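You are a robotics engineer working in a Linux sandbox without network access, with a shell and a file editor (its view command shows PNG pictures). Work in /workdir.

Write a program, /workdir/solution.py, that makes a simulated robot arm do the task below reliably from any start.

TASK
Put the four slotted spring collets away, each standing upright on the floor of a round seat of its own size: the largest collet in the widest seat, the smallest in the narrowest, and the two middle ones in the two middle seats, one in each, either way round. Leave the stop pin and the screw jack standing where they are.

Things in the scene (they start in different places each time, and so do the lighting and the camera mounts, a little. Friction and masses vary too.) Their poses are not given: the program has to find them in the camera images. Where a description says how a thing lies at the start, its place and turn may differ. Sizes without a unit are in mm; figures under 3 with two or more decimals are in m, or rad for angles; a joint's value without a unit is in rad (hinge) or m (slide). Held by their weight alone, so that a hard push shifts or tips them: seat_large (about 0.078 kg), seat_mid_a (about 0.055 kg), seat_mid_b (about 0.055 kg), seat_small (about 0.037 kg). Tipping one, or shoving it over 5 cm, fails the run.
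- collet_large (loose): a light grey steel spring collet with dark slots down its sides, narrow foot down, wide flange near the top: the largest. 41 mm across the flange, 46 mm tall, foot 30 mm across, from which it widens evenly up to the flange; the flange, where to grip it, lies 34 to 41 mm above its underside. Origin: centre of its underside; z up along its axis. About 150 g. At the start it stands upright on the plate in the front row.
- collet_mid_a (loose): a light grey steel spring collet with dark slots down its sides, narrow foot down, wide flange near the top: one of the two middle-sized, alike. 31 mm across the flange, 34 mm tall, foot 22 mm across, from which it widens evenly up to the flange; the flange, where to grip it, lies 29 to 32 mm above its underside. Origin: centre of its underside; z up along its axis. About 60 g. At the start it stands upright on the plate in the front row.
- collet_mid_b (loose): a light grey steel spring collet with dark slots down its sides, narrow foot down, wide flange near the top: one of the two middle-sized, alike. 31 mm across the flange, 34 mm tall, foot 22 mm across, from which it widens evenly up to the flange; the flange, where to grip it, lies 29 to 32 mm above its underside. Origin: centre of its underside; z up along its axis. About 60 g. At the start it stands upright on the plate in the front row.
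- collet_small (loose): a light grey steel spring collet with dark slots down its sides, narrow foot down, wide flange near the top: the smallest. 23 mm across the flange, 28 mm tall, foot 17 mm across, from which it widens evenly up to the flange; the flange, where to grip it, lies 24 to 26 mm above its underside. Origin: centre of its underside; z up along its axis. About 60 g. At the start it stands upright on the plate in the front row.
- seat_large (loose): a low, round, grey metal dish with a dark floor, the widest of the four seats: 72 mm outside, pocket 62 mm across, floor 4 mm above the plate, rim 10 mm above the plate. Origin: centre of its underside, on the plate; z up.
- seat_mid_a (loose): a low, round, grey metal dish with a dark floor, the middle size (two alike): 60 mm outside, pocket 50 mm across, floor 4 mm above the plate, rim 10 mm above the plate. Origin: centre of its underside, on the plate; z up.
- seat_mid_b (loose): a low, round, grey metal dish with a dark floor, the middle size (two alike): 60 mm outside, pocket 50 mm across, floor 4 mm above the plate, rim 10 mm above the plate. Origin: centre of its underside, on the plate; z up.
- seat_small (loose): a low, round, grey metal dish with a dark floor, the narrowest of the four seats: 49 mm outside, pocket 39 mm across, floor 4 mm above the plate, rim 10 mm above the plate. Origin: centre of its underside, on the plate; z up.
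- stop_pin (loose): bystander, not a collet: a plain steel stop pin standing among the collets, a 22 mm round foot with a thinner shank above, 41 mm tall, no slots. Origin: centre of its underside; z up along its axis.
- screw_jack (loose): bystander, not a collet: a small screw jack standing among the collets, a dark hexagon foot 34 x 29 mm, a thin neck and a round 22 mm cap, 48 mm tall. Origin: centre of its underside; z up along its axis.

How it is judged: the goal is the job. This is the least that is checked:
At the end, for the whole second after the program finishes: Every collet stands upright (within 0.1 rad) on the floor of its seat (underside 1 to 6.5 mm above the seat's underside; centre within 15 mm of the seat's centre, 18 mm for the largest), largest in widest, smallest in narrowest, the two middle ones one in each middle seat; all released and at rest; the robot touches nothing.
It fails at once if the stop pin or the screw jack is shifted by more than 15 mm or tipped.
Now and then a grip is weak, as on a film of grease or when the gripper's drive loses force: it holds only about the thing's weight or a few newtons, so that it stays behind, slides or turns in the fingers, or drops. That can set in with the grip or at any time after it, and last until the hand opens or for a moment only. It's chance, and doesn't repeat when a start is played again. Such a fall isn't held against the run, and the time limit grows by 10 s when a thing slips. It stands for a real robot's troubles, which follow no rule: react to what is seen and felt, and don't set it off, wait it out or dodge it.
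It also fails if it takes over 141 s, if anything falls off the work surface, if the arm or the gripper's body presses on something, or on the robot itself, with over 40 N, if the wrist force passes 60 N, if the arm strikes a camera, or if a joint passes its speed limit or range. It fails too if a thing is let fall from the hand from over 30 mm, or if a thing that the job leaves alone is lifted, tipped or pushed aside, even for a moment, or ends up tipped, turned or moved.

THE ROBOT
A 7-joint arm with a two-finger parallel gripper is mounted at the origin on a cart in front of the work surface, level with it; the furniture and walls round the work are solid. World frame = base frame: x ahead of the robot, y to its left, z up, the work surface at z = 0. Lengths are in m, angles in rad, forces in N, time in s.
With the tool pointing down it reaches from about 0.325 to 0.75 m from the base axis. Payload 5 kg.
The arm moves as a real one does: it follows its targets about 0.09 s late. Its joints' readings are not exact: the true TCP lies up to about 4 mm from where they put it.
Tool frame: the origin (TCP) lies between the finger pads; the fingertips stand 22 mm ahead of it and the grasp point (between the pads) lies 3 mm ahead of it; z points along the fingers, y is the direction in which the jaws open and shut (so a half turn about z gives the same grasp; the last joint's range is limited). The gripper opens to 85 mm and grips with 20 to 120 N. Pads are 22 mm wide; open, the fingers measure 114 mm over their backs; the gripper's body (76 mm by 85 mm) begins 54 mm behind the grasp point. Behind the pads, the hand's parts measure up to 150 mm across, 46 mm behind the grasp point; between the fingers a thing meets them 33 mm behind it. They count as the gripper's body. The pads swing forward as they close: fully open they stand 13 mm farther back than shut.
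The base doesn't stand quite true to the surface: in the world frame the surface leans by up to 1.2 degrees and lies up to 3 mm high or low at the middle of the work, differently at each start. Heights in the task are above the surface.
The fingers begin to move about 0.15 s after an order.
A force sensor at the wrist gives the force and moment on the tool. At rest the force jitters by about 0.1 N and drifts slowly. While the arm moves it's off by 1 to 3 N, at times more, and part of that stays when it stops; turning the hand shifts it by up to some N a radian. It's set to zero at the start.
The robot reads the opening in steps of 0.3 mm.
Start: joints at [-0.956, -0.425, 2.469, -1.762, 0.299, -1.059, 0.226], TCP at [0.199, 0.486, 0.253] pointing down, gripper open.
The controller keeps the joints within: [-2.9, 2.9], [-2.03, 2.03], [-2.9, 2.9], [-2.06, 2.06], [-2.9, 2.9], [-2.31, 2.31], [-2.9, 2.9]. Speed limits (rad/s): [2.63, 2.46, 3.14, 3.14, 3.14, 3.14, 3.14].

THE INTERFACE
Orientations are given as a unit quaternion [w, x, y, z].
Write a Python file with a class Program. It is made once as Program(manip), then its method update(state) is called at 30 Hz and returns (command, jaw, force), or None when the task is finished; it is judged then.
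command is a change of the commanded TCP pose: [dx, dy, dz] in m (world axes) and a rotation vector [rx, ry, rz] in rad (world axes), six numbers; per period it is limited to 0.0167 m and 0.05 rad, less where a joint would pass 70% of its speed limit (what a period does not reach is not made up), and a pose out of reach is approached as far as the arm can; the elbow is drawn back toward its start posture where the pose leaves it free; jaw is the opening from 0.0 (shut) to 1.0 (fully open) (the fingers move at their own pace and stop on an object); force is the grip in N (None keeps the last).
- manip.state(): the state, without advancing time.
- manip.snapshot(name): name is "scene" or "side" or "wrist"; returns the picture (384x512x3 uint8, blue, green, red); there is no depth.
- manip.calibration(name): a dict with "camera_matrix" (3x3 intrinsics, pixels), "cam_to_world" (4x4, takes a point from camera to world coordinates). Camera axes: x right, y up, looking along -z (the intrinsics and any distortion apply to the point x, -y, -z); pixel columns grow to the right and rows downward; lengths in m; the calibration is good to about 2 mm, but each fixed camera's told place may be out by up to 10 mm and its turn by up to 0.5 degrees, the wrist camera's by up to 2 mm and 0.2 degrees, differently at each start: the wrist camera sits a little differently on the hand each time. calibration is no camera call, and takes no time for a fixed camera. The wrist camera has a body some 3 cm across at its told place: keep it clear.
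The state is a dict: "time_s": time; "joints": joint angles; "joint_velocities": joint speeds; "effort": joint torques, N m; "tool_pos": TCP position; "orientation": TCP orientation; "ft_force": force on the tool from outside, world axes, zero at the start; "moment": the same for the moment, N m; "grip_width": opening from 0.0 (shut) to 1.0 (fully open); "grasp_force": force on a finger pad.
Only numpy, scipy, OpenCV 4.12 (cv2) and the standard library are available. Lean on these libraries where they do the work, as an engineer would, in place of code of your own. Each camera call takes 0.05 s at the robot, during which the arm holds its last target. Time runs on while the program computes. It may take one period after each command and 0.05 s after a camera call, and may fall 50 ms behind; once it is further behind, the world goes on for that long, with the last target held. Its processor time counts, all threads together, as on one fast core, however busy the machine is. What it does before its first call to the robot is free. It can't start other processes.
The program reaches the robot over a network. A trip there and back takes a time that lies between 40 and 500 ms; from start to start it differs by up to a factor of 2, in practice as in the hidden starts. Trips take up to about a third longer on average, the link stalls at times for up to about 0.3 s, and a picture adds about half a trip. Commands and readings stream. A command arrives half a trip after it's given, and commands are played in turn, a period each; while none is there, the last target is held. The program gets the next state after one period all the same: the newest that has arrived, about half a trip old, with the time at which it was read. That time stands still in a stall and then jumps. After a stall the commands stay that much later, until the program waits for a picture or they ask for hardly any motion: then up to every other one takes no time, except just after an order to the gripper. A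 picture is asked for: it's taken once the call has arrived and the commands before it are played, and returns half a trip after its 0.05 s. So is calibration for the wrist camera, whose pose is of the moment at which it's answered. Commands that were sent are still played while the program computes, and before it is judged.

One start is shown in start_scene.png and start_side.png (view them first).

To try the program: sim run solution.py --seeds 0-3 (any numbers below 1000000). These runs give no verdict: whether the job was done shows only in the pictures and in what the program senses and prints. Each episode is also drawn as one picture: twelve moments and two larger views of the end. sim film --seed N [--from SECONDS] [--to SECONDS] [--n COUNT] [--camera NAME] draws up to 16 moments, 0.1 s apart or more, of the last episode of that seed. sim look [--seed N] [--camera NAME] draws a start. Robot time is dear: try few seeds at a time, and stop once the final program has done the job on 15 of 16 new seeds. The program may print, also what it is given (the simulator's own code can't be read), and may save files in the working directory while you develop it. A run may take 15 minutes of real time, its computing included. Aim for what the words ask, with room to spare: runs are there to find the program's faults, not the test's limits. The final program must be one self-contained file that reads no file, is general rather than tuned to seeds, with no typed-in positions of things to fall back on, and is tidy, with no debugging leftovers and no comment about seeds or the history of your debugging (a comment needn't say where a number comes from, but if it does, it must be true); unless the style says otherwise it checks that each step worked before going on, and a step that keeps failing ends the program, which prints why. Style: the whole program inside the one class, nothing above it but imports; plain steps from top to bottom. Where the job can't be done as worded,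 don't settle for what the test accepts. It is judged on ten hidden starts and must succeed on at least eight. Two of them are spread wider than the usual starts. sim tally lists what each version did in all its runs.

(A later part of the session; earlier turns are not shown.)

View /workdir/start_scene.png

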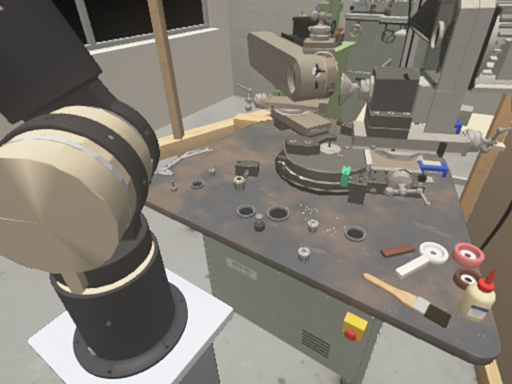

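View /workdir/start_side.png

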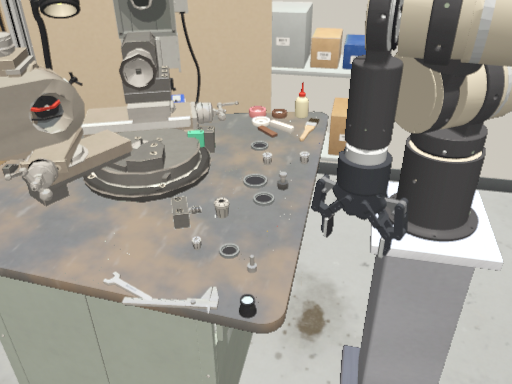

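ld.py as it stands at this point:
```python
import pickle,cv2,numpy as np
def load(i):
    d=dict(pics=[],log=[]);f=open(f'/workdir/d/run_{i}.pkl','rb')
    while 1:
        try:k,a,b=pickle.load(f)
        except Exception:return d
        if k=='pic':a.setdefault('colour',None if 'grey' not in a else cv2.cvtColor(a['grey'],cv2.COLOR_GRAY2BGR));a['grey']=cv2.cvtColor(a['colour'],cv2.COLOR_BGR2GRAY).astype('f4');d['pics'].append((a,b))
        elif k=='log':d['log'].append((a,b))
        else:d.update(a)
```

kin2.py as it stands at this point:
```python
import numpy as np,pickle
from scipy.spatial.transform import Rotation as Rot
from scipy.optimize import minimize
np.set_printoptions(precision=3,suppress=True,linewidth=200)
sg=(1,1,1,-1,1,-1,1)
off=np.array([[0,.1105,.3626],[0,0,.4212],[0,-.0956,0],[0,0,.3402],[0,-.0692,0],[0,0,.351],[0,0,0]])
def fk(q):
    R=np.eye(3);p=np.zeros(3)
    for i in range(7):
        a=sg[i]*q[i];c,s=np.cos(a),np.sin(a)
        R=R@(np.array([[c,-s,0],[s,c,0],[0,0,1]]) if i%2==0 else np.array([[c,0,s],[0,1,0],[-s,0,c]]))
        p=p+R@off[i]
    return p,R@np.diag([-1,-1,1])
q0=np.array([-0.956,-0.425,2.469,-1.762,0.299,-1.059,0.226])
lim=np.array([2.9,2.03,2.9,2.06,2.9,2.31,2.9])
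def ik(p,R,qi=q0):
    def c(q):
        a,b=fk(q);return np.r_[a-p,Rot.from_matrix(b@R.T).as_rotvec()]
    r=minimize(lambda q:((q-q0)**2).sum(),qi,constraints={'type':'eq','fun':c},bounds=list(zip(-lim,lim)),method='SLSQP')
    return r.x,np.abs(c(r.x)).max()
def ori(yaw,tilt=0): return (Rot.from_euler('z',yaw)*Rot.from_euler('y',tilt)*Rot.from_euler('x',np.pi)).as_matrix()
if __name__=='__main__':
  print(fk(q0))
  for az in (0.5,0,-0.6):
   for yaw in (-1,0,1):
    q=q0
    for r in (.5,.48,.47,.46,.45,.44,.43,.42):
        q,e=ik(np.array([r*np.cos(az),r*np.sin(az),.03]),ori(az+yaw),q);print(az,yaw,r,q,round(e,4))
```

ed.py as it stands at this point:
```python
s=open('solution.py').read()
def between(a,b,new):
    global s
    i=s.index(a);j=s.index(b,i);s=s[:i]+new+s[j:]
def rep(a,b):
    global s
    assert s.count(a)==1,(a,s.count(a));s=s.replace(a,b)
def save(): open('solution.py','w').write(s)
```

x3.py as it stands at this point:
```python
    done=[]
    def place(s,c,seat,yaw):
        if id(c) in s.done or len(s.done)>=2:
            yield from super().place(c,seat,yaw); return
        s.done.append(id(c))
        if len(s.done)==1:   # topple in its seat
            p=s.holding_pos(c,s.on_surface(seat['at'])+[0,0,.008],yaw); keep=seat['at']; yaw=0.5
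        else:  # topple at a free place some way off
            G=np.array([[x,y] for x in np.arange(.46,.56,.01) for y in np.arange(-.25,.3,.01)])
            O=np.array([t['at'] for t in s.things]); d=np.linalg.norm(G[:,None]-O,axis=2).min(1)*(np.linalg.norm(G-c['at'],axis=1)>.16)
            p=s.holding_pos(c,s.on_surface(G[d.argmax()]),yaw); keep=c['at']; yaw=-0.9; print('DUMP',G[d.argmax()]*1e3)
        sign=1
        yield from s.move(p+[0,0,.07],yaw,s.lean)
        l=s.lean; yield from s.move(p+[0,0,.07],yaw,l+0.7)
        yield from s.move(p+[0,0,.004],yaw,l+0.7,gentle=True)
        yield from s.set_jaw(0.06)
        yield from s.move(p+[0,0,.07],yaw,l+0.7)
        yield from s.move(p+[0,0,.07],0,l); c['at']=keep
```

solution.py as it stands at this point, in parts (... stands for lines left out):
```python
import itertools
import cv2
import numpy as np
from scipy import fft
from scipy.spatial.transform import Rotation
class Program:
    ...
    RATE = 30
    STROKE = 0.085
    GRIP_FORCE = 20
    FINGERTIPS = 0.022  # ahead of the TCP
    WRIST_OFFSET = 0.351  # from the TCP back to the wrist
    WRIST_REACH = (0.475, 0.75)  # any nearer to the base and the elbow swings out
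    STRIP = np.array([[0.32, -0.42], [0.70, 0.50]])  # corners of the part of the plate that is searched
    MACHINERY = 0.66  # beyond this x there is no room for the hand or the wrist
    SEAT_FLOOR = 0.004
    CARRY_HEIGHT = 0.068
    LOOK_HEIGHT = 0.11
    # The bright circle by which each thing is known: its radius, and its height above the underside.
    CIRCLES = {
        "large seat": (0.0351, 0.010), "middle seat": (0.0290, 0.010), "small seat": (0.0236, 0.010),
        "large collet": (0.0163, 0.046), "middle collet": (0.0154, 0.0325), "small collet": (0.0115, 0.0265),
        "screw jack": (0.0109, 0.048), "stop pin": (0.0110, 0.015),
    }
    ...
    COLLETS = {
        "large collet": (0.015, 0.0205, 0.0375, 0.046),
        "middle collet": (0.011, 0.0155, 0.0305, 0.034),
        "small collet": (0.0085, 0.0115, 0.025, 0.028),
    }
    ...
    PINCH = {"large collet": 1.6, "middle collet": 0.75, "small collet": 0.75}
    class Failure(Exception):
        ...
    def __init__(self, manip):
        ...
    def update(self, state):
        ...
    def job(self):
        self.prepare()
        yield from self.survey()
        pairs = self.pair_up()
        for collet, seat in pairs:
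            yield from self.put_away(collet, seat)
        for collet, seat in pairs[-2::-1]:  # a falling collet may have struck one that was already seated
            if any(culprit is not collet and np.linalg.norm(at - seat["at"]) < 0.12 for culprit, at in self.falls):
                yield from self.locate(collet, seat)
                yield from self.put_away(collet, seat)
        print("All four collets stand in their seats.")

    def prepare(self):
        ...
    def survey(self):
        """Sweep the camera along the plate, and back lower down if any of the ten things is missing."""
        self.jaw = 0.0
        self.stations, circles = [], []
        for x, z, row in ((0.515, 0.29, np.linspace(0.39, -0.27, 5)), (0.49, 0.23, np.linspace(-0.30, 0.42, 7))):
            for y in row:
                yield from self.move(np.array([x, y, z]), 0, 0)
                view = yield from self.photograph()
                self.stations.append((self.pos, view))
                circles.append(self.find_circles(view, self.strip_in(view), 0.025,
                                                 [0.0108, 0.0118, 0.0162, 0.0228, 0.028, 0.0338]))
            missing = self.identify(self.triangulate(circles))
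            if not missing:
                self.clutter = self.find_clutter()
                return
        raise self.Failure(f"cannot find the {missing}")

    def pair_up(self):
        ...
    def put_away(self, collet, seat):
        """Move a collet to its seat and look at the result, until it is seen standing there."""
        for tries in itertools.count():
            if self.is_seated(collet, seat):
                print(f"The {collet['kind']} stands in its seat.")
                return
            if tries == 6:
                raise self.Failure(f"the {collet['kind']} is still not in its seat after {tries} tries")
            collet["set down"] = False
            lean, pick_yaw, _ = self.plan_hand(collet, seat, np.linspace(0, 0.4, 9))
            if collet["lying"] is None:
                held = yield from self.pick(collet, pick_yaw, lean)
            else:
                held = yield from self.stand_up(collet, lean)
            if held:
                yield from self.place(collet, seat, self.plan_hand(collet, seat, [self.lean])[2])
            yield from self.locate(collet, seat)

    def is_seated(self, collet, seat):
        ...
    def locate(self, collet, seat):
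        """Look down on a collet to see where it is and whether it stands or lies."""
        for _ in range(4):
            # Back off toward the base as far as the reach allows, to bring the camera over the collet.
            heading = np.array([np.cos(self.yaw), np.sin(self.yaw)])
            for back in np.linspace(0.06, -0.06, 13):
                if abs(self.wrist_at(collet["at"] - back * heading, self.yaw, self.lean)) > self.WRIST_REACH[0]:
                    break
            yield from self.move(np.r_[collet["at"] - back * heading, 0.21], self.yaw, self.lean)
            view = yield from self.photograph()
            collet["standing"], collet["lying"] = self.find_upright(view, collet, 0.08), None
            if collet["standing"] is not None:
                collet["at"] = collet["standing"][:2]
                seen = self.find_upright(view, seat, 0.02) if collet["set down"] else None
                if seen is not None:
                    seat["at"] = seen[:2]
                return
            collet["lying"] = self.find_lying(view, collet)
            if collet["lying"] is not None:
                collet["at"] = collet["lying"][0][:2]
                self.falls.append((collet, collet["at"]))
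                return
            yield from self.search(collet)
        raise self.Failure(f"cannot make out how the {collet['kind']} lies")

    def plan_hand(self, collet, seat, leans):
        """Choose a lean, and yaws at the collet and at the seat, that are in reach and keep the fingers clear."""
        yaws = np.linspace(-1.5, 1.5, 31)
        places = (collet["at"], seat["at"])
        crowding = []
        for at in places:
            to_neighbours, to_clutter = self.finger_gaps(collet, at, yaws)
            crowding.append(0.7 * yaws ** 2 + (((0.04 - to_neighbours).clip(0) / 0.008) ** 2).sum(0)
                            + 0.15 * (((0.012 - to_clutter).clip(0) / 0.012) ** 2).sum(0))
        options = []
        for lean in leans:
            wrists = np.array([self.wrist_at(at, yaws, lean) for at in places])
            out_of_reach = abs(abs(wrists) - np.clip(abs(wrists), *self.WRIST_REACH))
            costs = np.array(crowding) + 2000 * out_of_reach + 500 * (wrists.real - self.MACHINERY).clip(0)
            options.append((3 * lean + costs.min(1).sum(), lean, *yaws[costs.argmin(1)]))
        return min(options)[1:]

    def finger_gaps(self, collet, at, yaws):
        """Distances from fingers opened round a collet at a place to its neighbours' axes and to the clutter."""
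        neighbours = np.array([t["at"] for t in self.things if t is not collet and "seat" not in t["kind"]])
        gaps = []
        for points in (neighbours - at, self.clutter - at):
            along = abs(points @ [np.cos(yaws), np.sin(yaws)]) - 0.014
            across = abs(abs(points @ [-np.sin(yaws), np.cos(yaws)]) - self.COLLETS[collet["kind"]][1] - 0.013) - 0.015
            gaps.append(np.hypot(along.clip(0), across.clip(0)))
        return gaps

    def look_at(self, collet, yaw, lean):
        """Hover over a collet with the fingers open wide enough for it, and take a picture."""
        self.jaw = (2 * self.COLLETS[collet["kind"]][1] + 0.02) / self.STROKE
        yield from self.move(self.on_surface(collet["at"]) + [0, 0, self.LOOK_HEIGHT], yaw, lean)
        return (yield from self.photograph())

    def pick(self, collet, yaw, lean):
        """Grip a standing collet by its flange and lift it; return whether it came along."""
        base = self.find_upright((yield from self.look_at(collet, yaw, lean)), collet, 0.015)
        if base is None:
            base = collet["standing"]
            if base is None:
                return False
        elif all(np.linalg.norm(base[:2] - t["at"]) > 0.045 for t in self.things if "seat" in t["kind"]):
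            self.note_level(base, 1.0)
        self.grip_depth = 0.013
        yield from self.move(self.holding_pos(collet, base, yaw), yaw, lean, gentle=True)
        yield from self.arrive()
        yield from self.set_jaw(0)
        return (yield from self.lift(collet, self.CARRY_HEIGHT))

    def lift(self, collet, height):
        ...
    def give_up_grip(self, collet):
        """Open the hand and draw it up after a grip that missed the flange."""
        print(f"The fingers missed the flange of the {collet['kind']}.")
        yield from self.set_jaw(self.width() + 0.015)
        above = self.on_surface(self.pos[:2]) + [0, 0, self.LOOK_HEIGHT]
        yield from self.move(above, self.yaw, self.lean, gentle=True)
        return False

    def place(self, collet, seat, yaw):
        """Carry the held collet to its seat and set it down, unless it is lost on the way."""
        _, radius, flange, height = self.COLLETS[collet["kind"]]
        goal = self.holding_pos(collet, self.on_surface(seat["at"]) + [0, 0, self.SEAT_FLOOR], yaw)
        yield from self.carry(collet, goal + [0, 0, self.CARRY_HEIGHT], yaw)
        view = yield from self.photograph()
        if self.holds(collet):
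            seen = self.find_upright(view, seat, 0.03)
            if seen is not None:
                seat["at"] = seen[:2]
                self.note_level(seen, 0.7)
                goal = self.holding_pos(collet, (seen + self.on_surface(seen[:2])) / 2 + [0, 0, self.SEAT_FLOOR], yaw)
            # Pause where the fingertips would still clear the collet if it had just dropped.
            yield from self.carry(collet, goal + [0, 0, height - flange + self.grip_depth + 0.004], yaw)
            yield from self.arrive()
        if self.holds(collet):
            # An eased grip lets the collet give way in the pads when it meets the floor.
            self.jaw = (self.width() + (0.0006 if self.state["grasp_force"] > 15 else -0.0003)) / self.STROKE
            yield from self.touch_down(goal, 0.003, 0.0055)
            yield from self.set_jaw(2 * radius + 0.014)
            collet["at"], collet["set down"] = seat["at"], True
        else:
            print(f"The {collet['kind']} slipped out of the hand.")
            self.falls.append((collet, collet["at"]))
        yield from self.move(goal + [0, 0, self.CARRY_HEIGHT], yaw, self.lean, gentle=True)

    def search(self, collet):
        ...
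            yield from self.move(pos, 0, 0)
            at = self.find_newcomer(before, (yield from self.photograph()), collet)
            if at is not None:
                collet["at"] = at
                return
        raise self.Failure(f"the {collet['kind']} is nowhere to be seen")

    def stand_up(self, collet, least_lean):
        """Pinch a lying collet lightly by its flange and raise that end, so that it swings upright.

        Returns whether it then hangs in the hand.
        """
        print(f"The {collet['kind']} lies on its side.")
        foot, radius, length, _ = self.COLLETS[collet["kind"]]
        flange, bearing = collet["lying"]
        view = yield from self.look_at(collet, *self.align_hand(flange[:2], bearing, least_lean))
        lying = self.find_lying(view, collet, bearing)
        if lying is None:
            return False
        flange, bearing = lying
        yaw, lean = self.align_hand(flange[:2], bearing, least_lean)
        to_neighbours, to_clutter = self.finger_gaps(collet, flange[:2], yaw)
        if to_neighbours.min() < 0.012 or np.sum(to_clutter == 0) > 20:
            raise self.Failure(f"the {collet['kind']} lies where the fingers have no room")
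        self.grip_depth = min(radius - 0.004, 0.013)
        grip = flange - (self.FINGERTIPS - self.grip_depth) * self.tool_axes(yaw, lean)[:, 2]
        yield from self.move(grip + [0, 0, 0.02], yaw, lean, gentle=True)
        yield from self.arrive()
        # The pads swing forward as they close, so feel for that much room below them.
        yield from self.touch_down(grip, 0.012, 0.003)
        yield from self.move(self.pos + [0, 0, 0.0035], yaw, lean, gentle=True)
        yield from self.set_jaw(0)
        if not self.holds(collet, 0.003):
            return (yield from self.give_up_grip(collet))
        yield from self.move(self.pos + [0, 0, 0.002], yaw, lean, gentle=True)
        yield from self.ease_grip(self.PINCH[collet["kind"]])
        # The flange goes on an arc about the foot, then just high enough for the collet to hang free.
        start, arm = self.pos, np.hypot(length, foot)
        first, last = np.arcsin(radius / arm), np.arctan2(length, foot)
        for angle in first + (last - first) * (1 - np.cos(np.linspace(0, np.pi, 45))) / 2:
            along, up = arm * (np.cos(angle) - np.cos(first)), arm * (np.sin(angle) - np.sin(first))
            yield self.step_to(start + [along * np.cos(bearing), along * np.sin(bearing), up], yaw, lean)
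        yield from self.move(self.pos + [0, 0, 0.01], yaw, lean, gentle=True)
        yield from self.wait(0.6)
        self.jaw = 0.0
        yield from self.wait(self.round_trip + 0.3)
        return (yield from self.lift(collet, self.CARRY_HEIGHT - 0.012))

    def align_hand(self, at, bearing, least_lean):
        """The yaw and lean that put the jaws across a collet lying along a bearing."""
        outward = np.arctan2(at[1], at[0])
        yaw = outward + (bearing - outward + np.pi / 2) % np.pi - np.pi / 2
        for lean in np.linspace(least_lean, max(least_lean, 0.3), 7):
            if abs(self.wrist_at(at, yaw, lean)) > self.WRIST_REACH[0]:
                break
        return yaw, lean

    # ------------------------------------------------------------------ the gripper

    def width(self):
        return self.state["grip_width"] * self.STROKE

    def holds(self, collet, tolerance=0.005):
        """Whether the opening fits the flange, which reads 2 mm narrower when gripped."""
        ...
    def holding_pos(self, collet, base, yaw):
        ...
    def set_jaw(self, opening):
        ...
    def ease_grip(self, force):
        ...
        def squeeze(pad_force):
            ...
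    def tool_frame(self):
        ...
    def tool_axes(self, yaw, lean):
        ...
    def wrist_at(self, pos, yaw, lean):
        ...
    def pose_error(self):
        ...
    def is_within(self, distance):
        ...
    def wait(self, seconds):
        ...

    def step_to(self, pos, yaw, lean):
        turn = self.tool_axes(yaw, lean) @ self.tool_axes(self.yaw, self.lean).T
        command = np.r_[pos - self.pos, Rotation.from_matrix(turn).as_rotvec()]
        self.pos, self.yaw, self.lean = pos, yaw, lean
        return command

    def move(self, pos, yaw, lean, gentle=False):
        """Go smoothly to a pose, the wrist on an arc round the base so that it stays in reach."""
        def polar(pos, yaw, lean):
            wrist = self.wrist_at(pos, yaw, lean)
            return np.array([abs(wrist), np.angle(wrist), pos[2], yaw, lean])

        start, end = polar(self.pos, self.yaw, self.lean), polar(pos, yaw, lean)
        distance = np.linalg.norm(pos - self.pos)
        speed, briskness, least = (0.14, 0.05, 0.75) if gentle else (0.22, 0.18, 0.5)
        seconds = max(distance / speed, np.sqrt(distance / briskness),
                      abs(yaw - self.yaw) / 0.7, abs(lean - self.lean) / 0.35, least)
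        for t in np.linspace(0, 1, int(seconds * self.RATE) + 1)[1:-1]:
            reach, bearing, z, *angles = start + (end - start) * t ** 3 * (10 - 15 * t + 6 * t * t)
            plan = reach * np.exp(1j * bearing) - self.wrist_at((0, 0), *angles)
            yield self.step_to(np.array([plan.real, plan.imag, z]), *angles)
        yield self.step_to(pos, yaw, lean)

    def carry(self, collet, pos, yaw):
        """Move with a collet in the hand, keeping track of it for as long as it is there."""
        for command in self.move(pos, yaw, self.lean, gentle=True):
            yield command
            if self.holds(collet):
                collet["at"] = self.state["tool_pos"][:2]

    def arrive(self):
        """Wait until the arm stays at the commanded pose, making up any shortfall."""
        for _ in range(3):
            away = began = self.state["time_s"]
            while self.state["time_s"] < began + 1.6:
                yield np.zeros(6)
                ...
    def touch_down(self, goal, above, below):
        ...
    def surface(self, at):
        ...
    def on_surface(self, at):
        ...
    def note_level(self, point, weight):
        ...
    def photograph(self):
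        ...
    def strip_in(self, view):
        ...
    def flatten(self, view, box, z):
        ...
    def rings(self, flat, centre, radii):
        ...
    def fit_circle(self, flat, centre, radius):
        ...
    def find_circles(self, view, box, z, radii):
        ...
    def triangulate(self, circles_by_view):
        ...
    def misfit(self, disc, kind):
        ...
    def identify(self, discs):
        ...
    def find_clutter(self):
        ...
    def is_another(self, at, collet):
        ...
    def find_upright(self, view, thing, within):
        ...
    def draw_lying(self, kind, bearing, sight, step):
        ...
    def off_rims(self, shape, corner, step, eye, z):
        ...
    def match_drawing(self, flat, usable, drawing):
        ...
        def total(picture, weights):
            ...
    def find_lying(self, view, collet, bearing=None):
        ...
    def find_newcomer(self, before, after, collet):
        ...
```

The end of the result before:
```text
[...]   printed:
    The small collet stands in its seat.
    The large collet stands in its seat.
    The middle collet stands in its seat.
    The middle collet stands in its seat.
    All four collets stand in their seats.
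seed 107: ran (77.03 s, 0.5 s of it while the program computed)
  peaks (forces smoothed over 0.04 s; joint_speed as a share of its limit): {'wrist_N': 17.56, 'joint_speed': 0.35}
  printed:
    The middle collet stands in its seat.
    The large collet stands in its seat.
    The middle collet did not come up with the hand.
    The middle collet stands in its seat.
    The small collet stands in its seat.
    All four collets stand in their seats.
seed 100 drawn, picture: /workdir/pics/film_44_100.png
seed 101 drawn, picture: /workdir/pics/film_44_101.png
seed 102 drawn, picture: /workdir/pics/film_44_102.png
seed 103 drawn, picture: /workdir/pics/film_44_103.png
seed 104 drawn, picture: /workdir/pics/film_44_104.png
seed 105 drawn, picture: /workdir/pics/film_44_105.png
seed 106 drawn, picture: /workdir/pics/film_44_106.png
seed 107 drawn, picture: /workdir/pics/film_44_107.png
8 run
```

```bash
cd /workdir; python3 mkdev.py; sim run dev.py --seeds 103 | tee o.txt; I=$(grep -o 'ID [0-9]*' o.txt | cut -c4-); python3 - <<E
from ld import *
np.set_printoptions(precision=2,suppress=True,linewidth=200)
d=load('$I')
for s,j in d['log'][::12]:
    if 22<s['time_s']<42:print(round(s['time_s'],2),s['tool_pos']*1e3,s['joints'])
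E
```

View /workdir/pics/film_44_103.png

```text
seed 103: ran (40.34 s, 0.48 s of it while the program computed)
  peaks (forces smoothed over 0.04 s; joint_speed as a share of its limit): {'wrist_N': 18.14, 'joint_speed': 0.73}
  printed:
    ID 30697
    8.9 trip 0.32 5 [-2.9  5.5 12.3] [500 -44] [ 619 -346] [614 356] [468  47] [ 534 -271] [501 147] [ 423 -139] [368 229] [ 434 -301] [519  87]
      10.6 #5 large collet [ 0.9 -0.7 -0.4] yaw 0.2 lean 0.00;  16.6 #6 large seat [ 2.3 -1.8  1.1] yaw 0.0 lean 0.00; touch True -3.3 g 7.5;  24.0 #7 large collet [2.1 1.7 3.9] yaw 0.0 lean 0.00;  24.0 #7 large seat [0.4 2.3 1.1] yaw 0.0 lean 0.00;The large collet stands in its seat.
      25.5 #8 middle collet [ 1.8 -3.4  0.8] yaw 0.0 lean 0.10;Stopped: the arm does not reach its target.
seed 103 drawn, picture: /workdir/pics/film_45_103.png
1 run
22.32 [503.17 -45.23  78.58] [-2.31 -0.78  2.55 -1.93  0.7  -0.65 -0.2 ]
22.73 [502.82 -45.11 113.37] [-2.26 -0.72  2.48 -1.92  0.66 -0.73 -0.17]
23.12 [497.79 -49.36 125.79] [-2.24 -0.7   2.45 -1.93  0.63 -0.76 -0.16]
23.52 [484.92 -42.53 210.5 ] [-2.06 -0.52  2.24 -1.94  0.52 -0.92 -0.09]
24.25 [482.83 -45.69 210.43] [-2.07 -0.52  2.23 -1.94  0.52 -0.93 -0.09]
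24.65 [461.97 -82.22 167.27] [-2.22 -0.58  2.35 -1.99  0.56 -0.85 -0.19]
25.05 [ 421.14 -143.58  104.13] [-2.44 -0.7   2.51 -2.02  0.62 -0.74 -0.34]
25.76 [ 423.83 -139.79  105.07] [-2.44 -0.69  2.51 -2.03  0.62 -0.74 -0.34]
26.16 [ 424.23 -140.42   91.5 ] [-2.46 -0.72  2.54 -2.02  0.64 -0.71 -0.35]
26.56 [ 424.5  -143.73   48.62] [-2.53 -0.8   2.63 -2.01  0.69 -0.62 -0.39]
26.96 [ 426.77 -143.2    35.7 ] [-2.55 -0.83  2.66 -2.    0.7  -0.59 -0.4 ]
27.36 [ 426.95 -143.05   35.83] [-2.55 -0.83  2.66 -2.    0.7  -0.59 -0.4 ]
27.76 [ 426.75 -143.12   35.54] [-2.55 -0.83  2.66 -2.    0.7  -0.59 -0.4 ]
28.16 [ 426.37 -143.22   39.05] [-2.54 -0.82  2.65 -2.    0.7  -0.6  -0.39]
28.56 [ 427.81 -142.28   79.43] [-2.49 -0.74  2.57 -2.01  0.66 -0.69 -0.37]
28.96 [ 426.78 -142.77  103.26] [-2.45 -0.7   2.51 -2.01  0.62 -0.74 -0.35]
29.36 [ 430.88 -145.95  103.67] [-2.46 -0.71  2.51 -2.    0.62 -0.75 -0.35]
29.76 [ 462.45 -171.05  103.73] [-2.56 -0.76  2.53 -1.86  0.59 -0.82 -0.36]
30.16 [ 519.45 -224.15  103.98] [-2.73 -0.87  2.57 -1.59  0.54 -0.95 -0.37]
30.56 [ 577.   -287.29  105.95] [-2.89 -1.05  2.5  -1.23  0.61 -1.15 -0.44]
30.96 [ 584.66 -323.33   78.84] [-2.9  -1.41  2.02 -1.03  1.07 -1.38 -0.66]
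31.36 [ 606.18 -319.41  112.27] [-2.9  -1.34  2.03 -1.03  1.06 -1.37 -0.65]
32.07 [ 603.18 -320.3   105.66] [-2.9  -1.35  2.03 -1.03  1.06 -1.37 -0.65]
32.47 [ 603.13 -320.43  105.67] [-2.9  -1.35  2.03 -1.03  1.06 -1.37 -0.65]
32.87 [ 603.13 -320.44  105.67] [-2.9  -1.35  2.03 -1.03  1.06 -1.37 -0.65]
33.27 [ 603.12 -320.45  105.67] [-2.9  -1.35  2.03 -1.03  1.06 -1.37 -0.65]
33.67 [ 603.16 -320.82  105.83] [-2.9  -1.35  2.03 -1.03  1.06 -1.37 -0.65]
34.07 [ 602.68 -321.84  102.9 ] [-2.9  -1.36  2.03 -1.02  1.06 -1.36 -0.66]
34.47 [ 603.26 -321.79  101.43] [-2.9  -1.36  2.03 -1.02  1.06 -1.36 -0.66]
34.87 [ 603.16 -321.91  101.65] [-2.9  -1.36  2.03 -1.02  1.06 -1.36 -0.66]
35.27 [ 603.2  -321.94  101.79] [-2.9  -1.36  2.03 -1.02  1.06 -1.36 -0.66]
35.67 [ 603.2  -322.05  101.89] [-2.9  -1.36  2.03 -1.02  1.06 -1.36 -0.66]
36.07 [ 603.33 -322.72  102.59] [-2.9  -1.36  2.03 -1.02  1.06 -1.36 -0.66]
36.47 [ 603.48 -322.33  102.83] [-2.9  -1.36  2.03 -1.02  1.06 -1.36 -0.66]
36.87 [ 603.84 -321.39  103.6 ] [-2.9  -1.36  2.03 -1.02  1.06 -1.36 -0.66]
37.27 [ 603.87 -321.74  103.74] [-2.9  -1.36  2.03 -1.02  1.06 -1.36 -0.66]
37.67 [ 603.84 -321.85  103.61] [-2.9  -1.36  2.03 -1.02  1.06 -1.36 -0.66]
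38.07 [ 603.8  -321.88  103.52] [-2.9  -1.36  2.03 -1.02  1.06 -1.36 -0.66]
38.47 [ 603.73 -322.53  103.66] [-2.9  -1.36  2.03 -1.02  1.06 -1.36 -0.66]
38.87 [ 603.62 -322.2   103.41] [-2.9  -1.36  2.03 -1.02  1.06 -1.36 -0.66]
```

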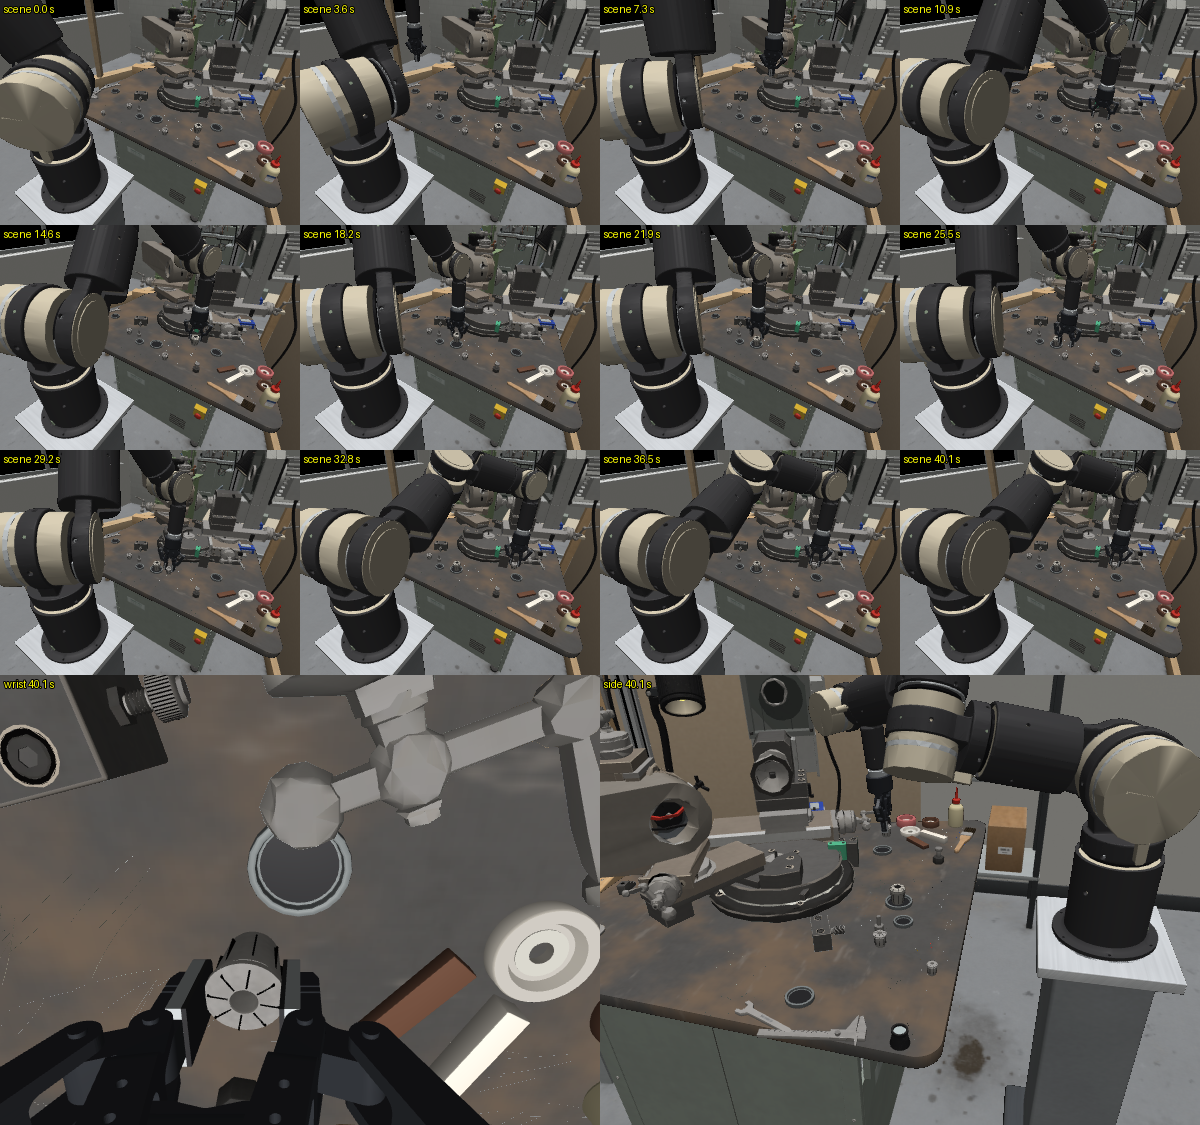

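```bash
cd /workdir; cat > kin3.py <<'E'
from kin2 import *
import kin2
kin2.lim[0]=4
for z in (.035,.11,.21):
  for yaw in (0,.7,-.7):
    out=[]
    for x in (.33,.4,.5,.55,.6,.65):
        q=np.array([-2.6,-.85,2.55,-1.8,.6,-.75,-.4])
        for y in np.arange(-.2 if x>.45 else -.33 if x<.35 else -.26,-.5,-.01):
            q,e=ik(np.array([x,y,z]),ori(yaw),q)
            if q[0]<-2.9:break
        out.append((x,round(y,2),round(float(np.hypot(x-.434,y+.007)),3)))
    print(z,yaw,*['(%.2f %.2f d%.3f)'%o for o in out])
E
python3 kin3.py
```

```text
0.035 0 (0.33 -0.33 d0.339) (0.40 -0.26 d0.255) (0.50 -0.28 d0.281) (0.55 -0.28 d0.297) (0.60 -0.27 d0.311) (0.65 -0.25 d0.325)
0.035 0.7 (0.33 -0.33 d0.339) (0.40 -0.26 d0.255) (0.50 -0.24 d0.242) (0.55 -0.24 d0.260) (0.60 -0.24 d0.286) (0.65 -0.23 d0.310)
0.035 -0.7 (0.33 -0.33 d0.339) (0.40 -0.30 d0.295) (0.50 -0.31 d0.310) (0.55 -0.30 d0.315) (0.60 -0.29 d0.328) (0.65 -0.27 d0.340)
0.11 0 (0.33 -0.34 d0.349) (0.40 -0.31 d0.305) (0.50 -0.31 d0.310) (0.55 -0.30 d0.315) (0.60 -0.28 d0.320) (0.65 -0.26 d0.333)
0.11 0.7 (0.33 -0.34 d0.349) (0.40 -0.29 d0.285) (0.50 -0.28 d0.281) (0.55 -0.27 d0.287) (0.60 -0.26 d0.303) (0.65 -0.24 d0.318)
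0.11 -0.7 (0.33 -0.34 d0.349) (0.40 -0.34 d0.335) (0.50 -0.33 d0.330) (0.55 -0.32 d0.334) (0.60 -0.30 d0.337) (0.65 -0.28 d0.348)
0.21 0 (0.33 -0.37 d0.378) (0.40 -0.36 d0.355) (0.50 -0.34 d0.339) (0.55 -0.32 d0.334) (0.60 -0.29 d0.328) (0.65 -0.26 d0.333)
0.21 0.7 (0.33 -0.36 d0.368) (0.40 -0.34 d0.335) (0.50 -0.32 d0.320) (0.55 -0.30 d0.315) (0.60 -0.28 d0.320) (0.65 -0.25 d0.325)
0.21 -0.7 (0.33 -0.38 d0.387) (0.40 -0.38 d0.375) (0.50 -0.35 d0.349) (0.55 -0.33 d0.343) (0.60 -0.31 d0.345) (0.65 -0.27 d0.340)
```

```bash
cd /workdir; python3 - <<'E'
from ed import *
rep('''    STRIP =''','''    ELBOW = (0.434 - 0.007j, 0.32)  # the elbow's place in plan with joint 1 at its limit, and the reach from there
    STRIP =''')
rep('''    SEAT_FLOOR''','''    CRANK = (0.655, -0.18)  # beyond this x and to the right of this y the machine is as high as the hand's body
    SEAT_FLOOR''')
between("            lean, pick_yaw, _ = self.plan_hand","            yield from self.locate(collet, seat)\n\n    def is_seated",'''            if collet["lying"] is None:
                held = yield from self.pick(collet, seat)
            else:
                held = yield from self.stand_up(collet, seat)
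            if held:
                yield from self.place(collet, seat)
''')
between("            # Back off toward","            view = yield from self.photograph()\n            collet",'''            # Back off as far as the reach allows, to bring the camera over the collet.
            yaw, lean = self.plan_hand(collet, [collet["at"]])
            places = collet["at"] - np.outer(np.linspace(0.06, 0, 7), [np.cos(yaw), np.sin(yaw)])
            at = min(places, key=lambda at: self.beyond_reach(self.wrist_at(at, yaw, lean)))
            yield from self.move(np.r_[at, 0.21], yaw, lean)
''')
between("    def plan_hand(","    def finger_gaps",'''    def plan_hand(self, collet, places, yaws=None, leans=None):
        """The best yaw at the first place, and a lean that also suits the places the collet goes to next."""
        any_yaw = np.linspace(-3.1, 3.1, 63)
        yaws = any_yaw if yaws is None else yaws
        leans = np.linspace(-0.3, 0.4, 15) if leans is None else leans
        costs = self.pose_costs(collet, places[0], yaws, leans) + 3 * abs(leans)[:, None]
        for at in places[1:]:
            costs += self.pose_costs(collet, at, any_yaw, leans).min(1, keepdims=True)
        row, column = np.unravel_index(costs.argmin(), costs.shape)
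        return yaws[column], leans[row]

    def pose_costs(self, collet, at, yaws, leans):
        """How awkward each lean (rows) and yaw (columns) is for holding a collet at a place."""
        to_neighbours, to_clutter = self.finger_gaps(collet, at, yaws)
        crowding = ((((0.04 - to_neighbours).clip(0) / 0.008) ** 2).sum(0)
                    + 0.15 * (((0.012 - to_clutter).clip(0) / 0.012) ** 2).sum(0))
        turning = 0.4 * (np.sin(yaws) ** 2 + yaws ** 2) + 1000 * (abs(yaws - np.arctan2(at[1], at[0])) > 2.5)
        body_front = at[0] + np.maximum(0.043, 0.07 * abs(np.sin(yaws))) + 0.055 * np.outer(np.sin(leans), np.cos(yaws))
        at_crank = (body_front - self.CRANK[0]).clip(0) * (at[1] < self.CRANK[1])
        return crowding + turning + 1000 * at_crank + 2000 * self.beyond_reach(self.wrist_at(at, yaws, leans[:, None]))

    def beyond_reach(self, wrist):
        """How far a wrist place lies outside the region in which the arm moves freely."""
        too_far_right = (abs(wrist - self.ELBOW[0]) - self.ELBOW[1]).clip(0) * (wrist.imag < 0)
        return (abs(abs(wrist) - np.clip(abs(wrist), *self.WRIST_REACH)) + too_far_right
                + (wrist.real - self.MACHINERY).clip(0))

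''')
rep('''    def pick(self, collet, yaw, lean):
        """Grip a standing collet by its flange and lift it; return whether it came along."""
''','''    def pick(self, collet, seat):
        """Grip a standing collet by its flange and lift it; return whether it came along."""
        yaw, lean = self.plan_hand(collet, [collet["at"], seat["at"]])
''')
rep("def place(self, collet, seat, yaw):","def place(self, collet, seat):")
rep('''        goal = self.holding_pos(collet, self.on_surface(seat["at"]) +''','''        yaw, _ = self.plan_hand(collet, [seat["at"]], leans=np.array([self.lean]))
        goal = self.holding_pos(collet, self.on_surface(seat["at"]) +''')
rep("def stand_up(self, collet, least_lean):","def stand_up(self, collet, seat):")
rep('''        view = yield from self.look_at(collet, *self.align_hand(flange[:2], bearing, least_lean))
        lying = self.find_lying(view, collet, bearing)
''','''        yaw, lean = self.plan_hand(collet, [flange[:2], seat["at"]], yaws=bearing % np.pi + np.pi * np.array([-1, 0]))
        lying = self.find_lying((yield from self.look_at(collet, yaw, lean)), collet, bearing)
''')
rep('''        flange, bearing = lying
        yaw, lean = self.align_hand(flange[:2], bearing, least_lean)
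''','''        yaw += lying[1] - bearing
        flange, bearing = lying
''')
between("    def align_hand","    # ------------------------------------------------------------------ the gripper","")
between("    def move(self","    def carry(",'''    def move(self, pos, yaw, lean, gentle=False):
        """Go smoothly to a pose, bending the wrist's path round the base if a straight one would pass too near."""
        distance = np.linalg.norm(pos - self.pos)
        speed, briskness, least = (0.14, 0.05, 0.75) if gentle else (0.22, 0.18, 0.5)
        seconds = max(distance / speed, np.sqrt(distance / briskness),
                      abs(yaw - self.yaw) / 0.7, abs(lean - self.lean) / 0.35, least)
        t = np.linspace(0, 1, int(seconds * self.RATE) + 1)[1:]
        done = t ** 3 * (10 - 15 * t + 6 * t * t)

        def between(start, end):
            return start + (end - start) * done

        start, end = self.wrist_at(self.pos, self.yaw, self.lean), self.wrist_at(pos, yaw, lean)
        line = between(start, end)
        arc = between(abs(start), abs(end)) * np.exp(1j * between(np.angle(start), np.angle(end)))
        for bend in np.linspace(0, 1, 11):
            wrists = line + bend * (arc - line)
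            if abs(wrists).min() >= self.WRIST_REACH[0]:
                break
        yaws, leans = between(self.yaw, yaw), between(self.lean, lean)
        plan = wrists - self.wrist_at((0, 0), yaws, leans)
        for pose in zip(np.c_[plan.real, plan.imag, between(self.pos[2], pos[2])], yaws, leans):
            yield self.step_to(*pose)

''')
save()
E
cat > t9.py <<'E'
from solution import *
P=Program(None);P.clutter=np.zeros((0,2))
for c,s in (((.423,-.139),(.619,-.346)),((.534,-.271),(.619,-.346)),((.368,.229),(.468,.047)),((.39,0),(.63,.0)),((.40,-.1),(.62,.38)),((.355,-.31),(.57,.11)),((.45,-.37),(.56,-.31)),((.6,-.36),(.45,0)),((.5,.1),(.5,-.37)),((.5,.1),(.6,-.23))):
    col=dict(kind='middle collet',at=np.array(c));P.things=[col,dict(kind='stop pin',at=np.array([.9,0]))];s=np.array(s)
    y,l=P.plan_hand(col,[col['at'],s]);y2,_=P.plan_hand(col,[s],leans=np.array([l]));y3,l3=P.plan_hand(col,[s])
    print(c,s,np.round([y,l,y2,y3,l3],2),P.beyond_reach(P.wrist_at(c,y,l)).round(3),P.beyond_reach(P.wrist_at(s,y2,l)).round(3))
E
python3 t9.py; python3 mkdev.py; sim run dev.py --seeds 103 | tee o.txt;  I=$(grep -o 'ID [0-9]*' o.txt | cut -c4-); python3 - <<E
from ld import *
np.set_printoptions(precision=2,suppress=True,linewidth=200)
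d=load('$I')
for s,j in d['log'][::24]:
    if 26<s['time_s']<52:print(round(s['time_s'],2),s['tool_pos']*1e3,s['joints'],s['ft_force'])
E
```

```text
(0.423, -0.139) [ 0.619 -0.346] [ 1.5  -0.3  -0.4  -0.5  -0.25] 0.0 0.0
(0.534, -0.271) [ 0.619 -0.346] [ 0.   -0.25 -0.5  -0.5  -0.25] 0.0 0.0
(0.368, 0.229) [0.468 0.047] [0.   0.15 0.   0.   0.05] 0.0 0.0
(0.39, 0) [0.63 0.  ] [ 0.    0.25 -1.3   0.    0.  ] 0.0 0.0
(0.4, -0.1) [0.62 0.38] [ 0.   0.2 -1.   0.   0. ] 0.0 0.0
(0.355, -0.31) [0.57 0.11] [0.   0.05 0.   0.   0.  ] 0.0 0.0
(0.45, -0.37) [ 0.56 -0.31] [-0.6  -0.25  0.   -0.2  -0.05] 0.0 0.0
(0.6, -0.36) [0.45 0.  ] [-0.6  -0.25 -1.8   0.    0.1 ] 0.0 0.0
(0.5, 0.1) [ 0.5  -0.37] [ 0.    0.25  0.9  -0.7  -0.2 ] 0.0 0.0
(0.5, 0.1) [ 0.6  -0.23] [0. 0. 0. 0. 0.] 0.0 0.0
seed 103: ran (70.35 s, 0.35 s of it while the program computed)
  peaks (forces smoothed over 0.04 s; joint_speed as a share of its limit): {'wrist_N': 20.14, 'joint_speed': 0.55}
  printed:
    ID 27512
    8.8 trip 0.31 5 [-3.   5.7 11.3] [500 -44] [ 619 -346] [613 356] [468  47] [ 534 -271] [501 147] [ 423 -140] [368 229] [ 435 -301] [519  87]
      10.5 #5 large collet [ 1.  -0.7 -0.5] yaw 0.2 lean 0.00;  16.4 #6 large seat [ 2.4 -1.6  1.5] yaw 0.0 lean 0.00; touch True -3.5 g 7.5;  23.6 #7 large collet [1.7 1.3 3.4] yaw 0.0 lean 0.00;  23.6 #7 large seat [-0.3  2.   0.6] yaw 0.0 lean 0.00;The large collet stands in its seat.
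      26.4 #8 middle collet [ 3.7 -0.7  2. ] yaw 1.5 lean -0.25;  33.1 #9 middle seat [5.  0.2 6.4] yaw -0.5 lean -0.25; touch True 0.9 g 8.1;  39.3 #10 middle collet [0.1 1.1 9.8] yaw -0.4 lean -0.30;  39.3 #10 middle seat [1.3 1.7 4.8] yaw -0.4 lean -0.30;The middle collet stands in its seat.
      42.1 #11 middle collet [ 1.1 -0.5 -1.2] yaw -0.7 lean 0.00;  48.4 #12 middle seat [ 1.9  0.5 -1.1] yaw 0.0 lean 0.00; touch True 0.6 g 10.0;  54.6 #13 middle collet [0.5 2.5 7.1] yaw 0.0 lean 0.00;  54.6 #13 middle seat [-0.8  2.3  1.2] yaw 0.0 lean 0.00;The middle collet stands in its seat.
      56.4 #14 small collet [-0.5 -3.3 -1.1] yaw 0.0 lean 0.15;  62.3 #15 small seat [ 2.3 -2.8  1.3] yaw 0.1 lean 0.15; touch True -0.5 g 8.1;  69.0 #16 small collet [ 1.8  1.5 11. ] yaw 0.2 lean 0.05;  69.0 #16 small seat [-0.1  2.7  2.2] yaw 0.2 lean 0.05;The small collet stands in its seat.
    All four collets stand in their seats.
seed 103 drawn, picture: /workdir/pics/film_46_103.png
1 run
26.08 [ 423.59 -140.27  105.19] [-2.86 -0.55  2.87 -1.99  0.63 -0.69 -1.95] [-0.08  0.49  0.04]
27.21 [ 425.   -140.94   74.29] [-2.87 -0.64  2.87 -1.97  0.72 -0.65 -2.05] [ 0.01 -0.57  0.59]
28.01 [ 428.55 -142.4    37.89] [-2.89 -0.74  2.86 -1.95  0.84 -0.6  -2.18] [-0.11  0.09 -0.5 ]
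28.81 [ 427.47 -142.78   36.49] [-2.89 -0.75  2.86 -1.95  0.84 -0.6  -2.18] [-1.45  1.03  9.44]
29.61 [ 428.92 -142.04   93.96] [-2.8  -0.62  2.75 -1.97  0.77 -0.71 -2.1 ] [-0.06 -0.15 -0.72]
30.41 [ 436.49 -145.44  104.79] [-2.78 -0.62  2.72 -1.95  0.77 -0.74 -2.04] [-0.55 -0.09 -0.89]
31.21 [ 532.47 -201.88  104.45] [-2.78 -0.79  2.52 -1.76  0.96 -0.76 -1.53] [-1.42  0.14  0.18]
32.01 [ 608.64 -314.06  102.7 ] [-2.78 -1.08  2.23 -1.5   1.12 -0.83 -0.68] [ 0.86  0.1  -0.24]
32.81 [ 617.28 -345.43  104.19] [-2.8  -1.17  2.15 -1.43  1.14 -0.88 -0.4 ] [-0.06 -0.02 -1.07]
33.92 [ 619.88 -345.47   76.31] [-2.81 -1.21  2.18 -1.42  1.17 -0.84 -0.41] [ 0.55 -0.36 -0.83]
34.72 [ 622.77 -345.51   61.9 ] [-2.82 -1.23  2.2  -1.42  1.18 -0.82 -0.41] [-0.25  0.2  -0.47]
35.52 [ 622.42 -345.55   43.74] [-2.83 -1.25  2.22 -1.42  1.2  -0.79 -0.43] [-0.34 -0.22 -1.15]
36.32 [ 622.48 -345.69   41.54] [-2.83 -1.25  2.23 -1.42  1.21 -0.79 -0.43] [-2.27  1.05 11.22]
37.12 [ 622.12 -345.39   42.06] [-2.83 -1.25  2.23 -1.42  1.2  -0.79 -0.43] [-0.11 -0.   -0.25]
37.92 [ 622.72 -345.25  106.22] [-2.8  -1.17  2.14 -1.41  1.14 -0.89 -0.38] [-0.28  0.4   0.5 ]
38.72 [ 577.52 -325.49  199.66] [-2.68 -0.95  2.04 -1.61  1.07 -0.91 -0.52] [-0.34 -0.    0.9 ]
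39.82 [ 566.72 -316.9   208.21] [-2.65 -0.87  2.08 -1.66  0.97 -0.86 -0.47] [ 0.03 -0.82  0.46]
40.62 [ 534.28 -101.53  162.41] [-2.17 -0.9   2.04 -1.89  0.98 -0.85 -0.04] [ 1.17  0.05 -0.47]
41.42 [501.98 136.7  111.27] [-1.83 -1.04  2.1  -1.82  1.09 -0.99  0.47] [ 0.12  1.57 -0.56]
42.52 [501.89 146.94 107.79] [-1.84 -0.98  2.18 -1.82  1.01 -0.93  0.57] [-0.33  0.25 -0.15]
43.33 [501.98 145.52  40.64] [-1.92 -1.02  2.38 -1.82  1.03 -0.76  0.58] [ 0.2   0.32 -0.59]
44.12 [502.92 147.14  37.85] [-1.94 -0.99  2.44 -1.83  0.97 -0.71  0.63] [-1.13  1.65  7.45]
44.92 [502.95 145.86  40.57] [-1.95 -0.96  2.48 -1.83  0.91 -0.69  0.68] [ 0.32  0.18 -1.53]
45.73 [503.   147.2  105.38] [-1.89 -0.83  2.39 -1.84  0.79 -0.79  0.78] [-0.13  0.04 -1.11]
46.52 [523.84 186.99 107.27] [-1.91 -0.84  2.46 -1.73  0.69 -0.82  0.8 ] [ 0.37 -1.16 -1.63]
47.33 [593.66 319.54 110.74] [-2.   -0.98  2.63 -1.24  0.49 -1.04  0.71] [ 0.61  0.31 -1.22]
48.58 [613.9  357.26 112.92] [-2.03 -1.05  2.68 -1.05  0.44 -1.13  0.67] [-0.2  -0.07 -1.53]
49.38 [615.25 356.61  64.88] [-2.05 -1.11  2.71 -1.06  0.44 -1.06  0.67] [-0.03 -0.2  -1.27]
50.18 [616.08 358.11  58.67] [-2.05 -1.12  2.72 -1.06  0.44 -1.04  0.67] [-0.15 -0.54 -1.63]
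50.98 [615.88 358.19  45.89] [-2.05 -1.14  2.73 -1.06  0.44 -1.02  0.67] [ 0.18  0.08 -1.12]
51.78 [616.18 357.91  44.08] [-2.05 -1.14  2.73 -1.06  0.44 -1.02  0.67] [0.44 0.85 2.41]
```

```bash
cd /workdir; sed -i 's/def place(s,c,seat,yaw):/def place(s,c,seat):\n        yaw=0/; s/super().place(c,seat,yaw)/super().place(c,seat)/' x3.py; python3 mkdev.py x3.py; sim run dev.py --seeds 13; sim run solution.py --seeds 200-207
```

```text
seed 13: ran (116.67 s, 1.63 s of it while the program computed)
  peaks (forces smoothed over 0.04 s; joint_speed as a share of its limit): {'wrist_N': 23.8, 'joint_speed': 0.44}
  printed:
    ID 29028
    8.5 trip 0.26 5 [ -0.3 -12.8  13.8] [565 239] [541 -11] [ 552 -143] [551 107] [456 -42] [ 416 -148] [423 312] [526 301] [ 425 -265] [400 -67]
      10.3 #5 middle collet [ 1.3 -3.   2.6] yaw -0.3 lean 0.10;  23.3 #6 middle collet None yaw 0.0 lean 0.00; lying (array([ 569.6, -139.1,   13.5]), np.float64(0.4))
    The middle collet lies on its side.
     lying (array([ 565.2, -138.3,   13.2]), np.float64(0.52))
     touch True 3.9 g 4.7;  38.8 #8 middle seat [ 1.8 -1.   2.4] yaw 0.0 lean 0.00; touch True 4.7 g 9.7;  45.0 #9 middle collet [-3.4  1.7  7.6] yaw 0.0 lean 0.00;  45.0 #9 middle seat [-1.4  0.1 -1.5] yaw 0.0 lean 0.00;The middle collet stands in its seat.
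      46.4 #10 large collet [ 0.5 -2.4 -1.3] yaw 0.0 lean 0.05;DUMP [460. 180.]
      58.9 #11 large collet None yaw 0.0 lean 0.05; lying None
    Searching for the large collet.
     newcomer [463.1 184.7]
      62.5 #13 large collet None yaw 0.0 lean 0.00; lying (array([470.6, 160.5,  23. ]), np.float64(5.36))
    The large collet lies on its side.
     lying (array([470.4, 161. ,  22.7]), np.float64(5.36))
     touch False -3.0 g 0.0;  80.8 #15 large seat [ 0.3 -1.8 -0.6] yaw -0.3 lean 0.00; touch True 4.4 g 10.1;  85.8 #16 large collet [ 0.1 -0.6  2.3] yaw -0.3 lean 0.00;  85.8 #16 large seat [-1.1  1.9 -0.4] yaw -0.3 lean 0.00;The large collet stands in its seat.
      87.7 #17 small collet [-0.4 -1.2  0.7] yaw -0.2 lean 0.00;  93.4 #18 small seat [ 1.7 -1.9  1. ] yaw 0.0 lean 0.00; touch True 0.7 g 8.1;  99.5 #19 small collet [-0.3  0.2  5.7] yaw 0.0 lean 0.00;  99.5 #19 small seat [-0.6  1.8  0.5] yaw 0.0 lean 0.00;The small collet stands in its seat.
      101.2 #20 middle collet [-1.  -3.6 -1. ] yaw 0.0 lean 0.00;  107.5 #21 middle seat [ 1.4 -1.6  0.9] yaw 0.0 lean 0.00; touch True -1.1 g 9.8;  113.9 #22 middle collet [0.9 0.4 5.8] yaw 0.0 lean 0.00;  113.9 #22 middle seat [-0.3  1.8 -0.8] yaw 0.0 lean 0.00;The middle collet stands in its seat.
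      115.3 #23 small collet [-0.5 -1.5  5. ] yaw 0.0 lean 0.00;  115.3 #23 small seat [-0.7 -1.5 -2.1] yaw 0.0 lean 0.00;The small collet stands in its seat.
    All four collets stand in their seats.
seed 13 drawn, picture: /workdir/pics/film_47_13.png
1 run
seed 200: ran (77.22 s, 0.41 s of it while the program computed)
  peaks (forces smoothed over 0.04 s; joint_speed as a share of its limit): {'wrist_N': 19.98, 'joint_speed': 0.37}
  printed:
    The middle collet stands in its seat.
    The small collet stands in its seat.
    The middle collet stands in its seat.
    The large collet did not come up with the hand.
    The large collet stands in its seat.
    All four collets stand in their seats.
seed 201: ran (75.07 s, 0.42 s of it while the program computed)
  peaks (forces smoothed over 0.04 s; joint_speed as a share of its limit): {'wrist_N': 20.7, 'joint_speed': 0.37}
  printed:
    The middle collet stands in its seat.
    The middle collet stands in its seat.
    The small collet did not come up with the hand.
    The small collet stands in its seat.
    The large collet stands in its seat.
    All four collets stand in their seats.
seed 202: ran (70.88 s, 0.43 s of it while the program computed)
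  peaks (forces smoothed over 0.04 s; joint_speed as a share of its limit): {'wrist_N': 19.71, 'joint_speed': 0.48}
  printed:
    The small collet stands in its seat.
    The middle collet stands in its seat.
    The middle collet stands in its seat.
    The large collet stands in its seat.
    All four collets stand in their seats.
seed 203: ran (74.1 s, 0.37 s of it while the program computed)
  peaks (forces smoothed over 0.04 s; joint_speed as a share of its limit): {'wrist_N': 22.75, 'joint_speed': 0.37}
  printed:
    The large collet stands in its seat.
    The middle collet stands in its seat.
    The middle collet stands in its seat.
    The small collet stands in its seat.
    All four collets stand in their seats.
seed 204: ran (67.33 s, 0.43 s of it while the program computed)
  peaks (forces smoothed over 0.04 s; joint_speed as a share of its limit): {'wrist_N': 15.35, 'joint_speed': 0.38}
  printed:
    The large collet stands in its seat.
    The middle collet stands in its seat.
    The middle collet stands in its seat.
    The small collet stands in its seat.
    All four collets stand in their seats.
seed 205: stopped at 141.01 s: out of time (141.01 s, 2.28 s of it while the program computed)
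  peaks (forces smoothed over 0.04 s; joint_speed as a share of its limit): {'wrist_N': 23.37, 'joint_speed': 0.59}
  printed:
    The small collet stands in its seat.
    The middle collet stands in its seat.
    The large collet lies on its side.
    The large collet lies on its side.
    The large collet lies on its side.
    The large collet lies on its side.
seed 206: ran (80.01 s, 0.42 s of it while the program computed)
  peaks (forces smoothed over 0.04 s; joint_speed as a share of its limit): {'wrist_N': 20.69, 'joint_speed': 0.42}
  printed:
    The middle collet stands in its seat.
    The middle collet did not come up with the hand.
    The middle collet stands in its seat.
    The large collet stands in its seat.
    The small collet stands in its seat.
    All four collets stand in their seats.
seed 207: ran (76.23 s, 0.41 s of it while the program computed)
  peaks (forces smoothed over 0.04 s; joint_speed as a share of its limit): {'wrist_N': 18.48, 'joint_speed': 0.44}
  printed:
    The large collet stands in its seat.
    The middle collet stands in its seat.
    The middle collet did not come up with the hand.
    The middle collet stands in its seat.
    The small collet stands in its seat.
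    All four collets stand in their seats.
seed 200 drawn, picture: /workdir/pics/film_55_200.png
seed 201 drawn, picture: /workdir/pics/film_55_201.png
seed 202 drawn, picture: /workdir/pics/film_55_202.png
seed 203 drawn, picture: /workdir/pics/film_55_203.png
seed 204 drawn, picture: /workdir/pics/film_55_204.png
seed 205 drawn, picture: /workdir/pics/film_55_205.png
seed 206 drawn, picture: /workdir/pics/film_55_206.png
seed 207 drawn, picture: /workdir/pics/film_55_207.png
8 run
```

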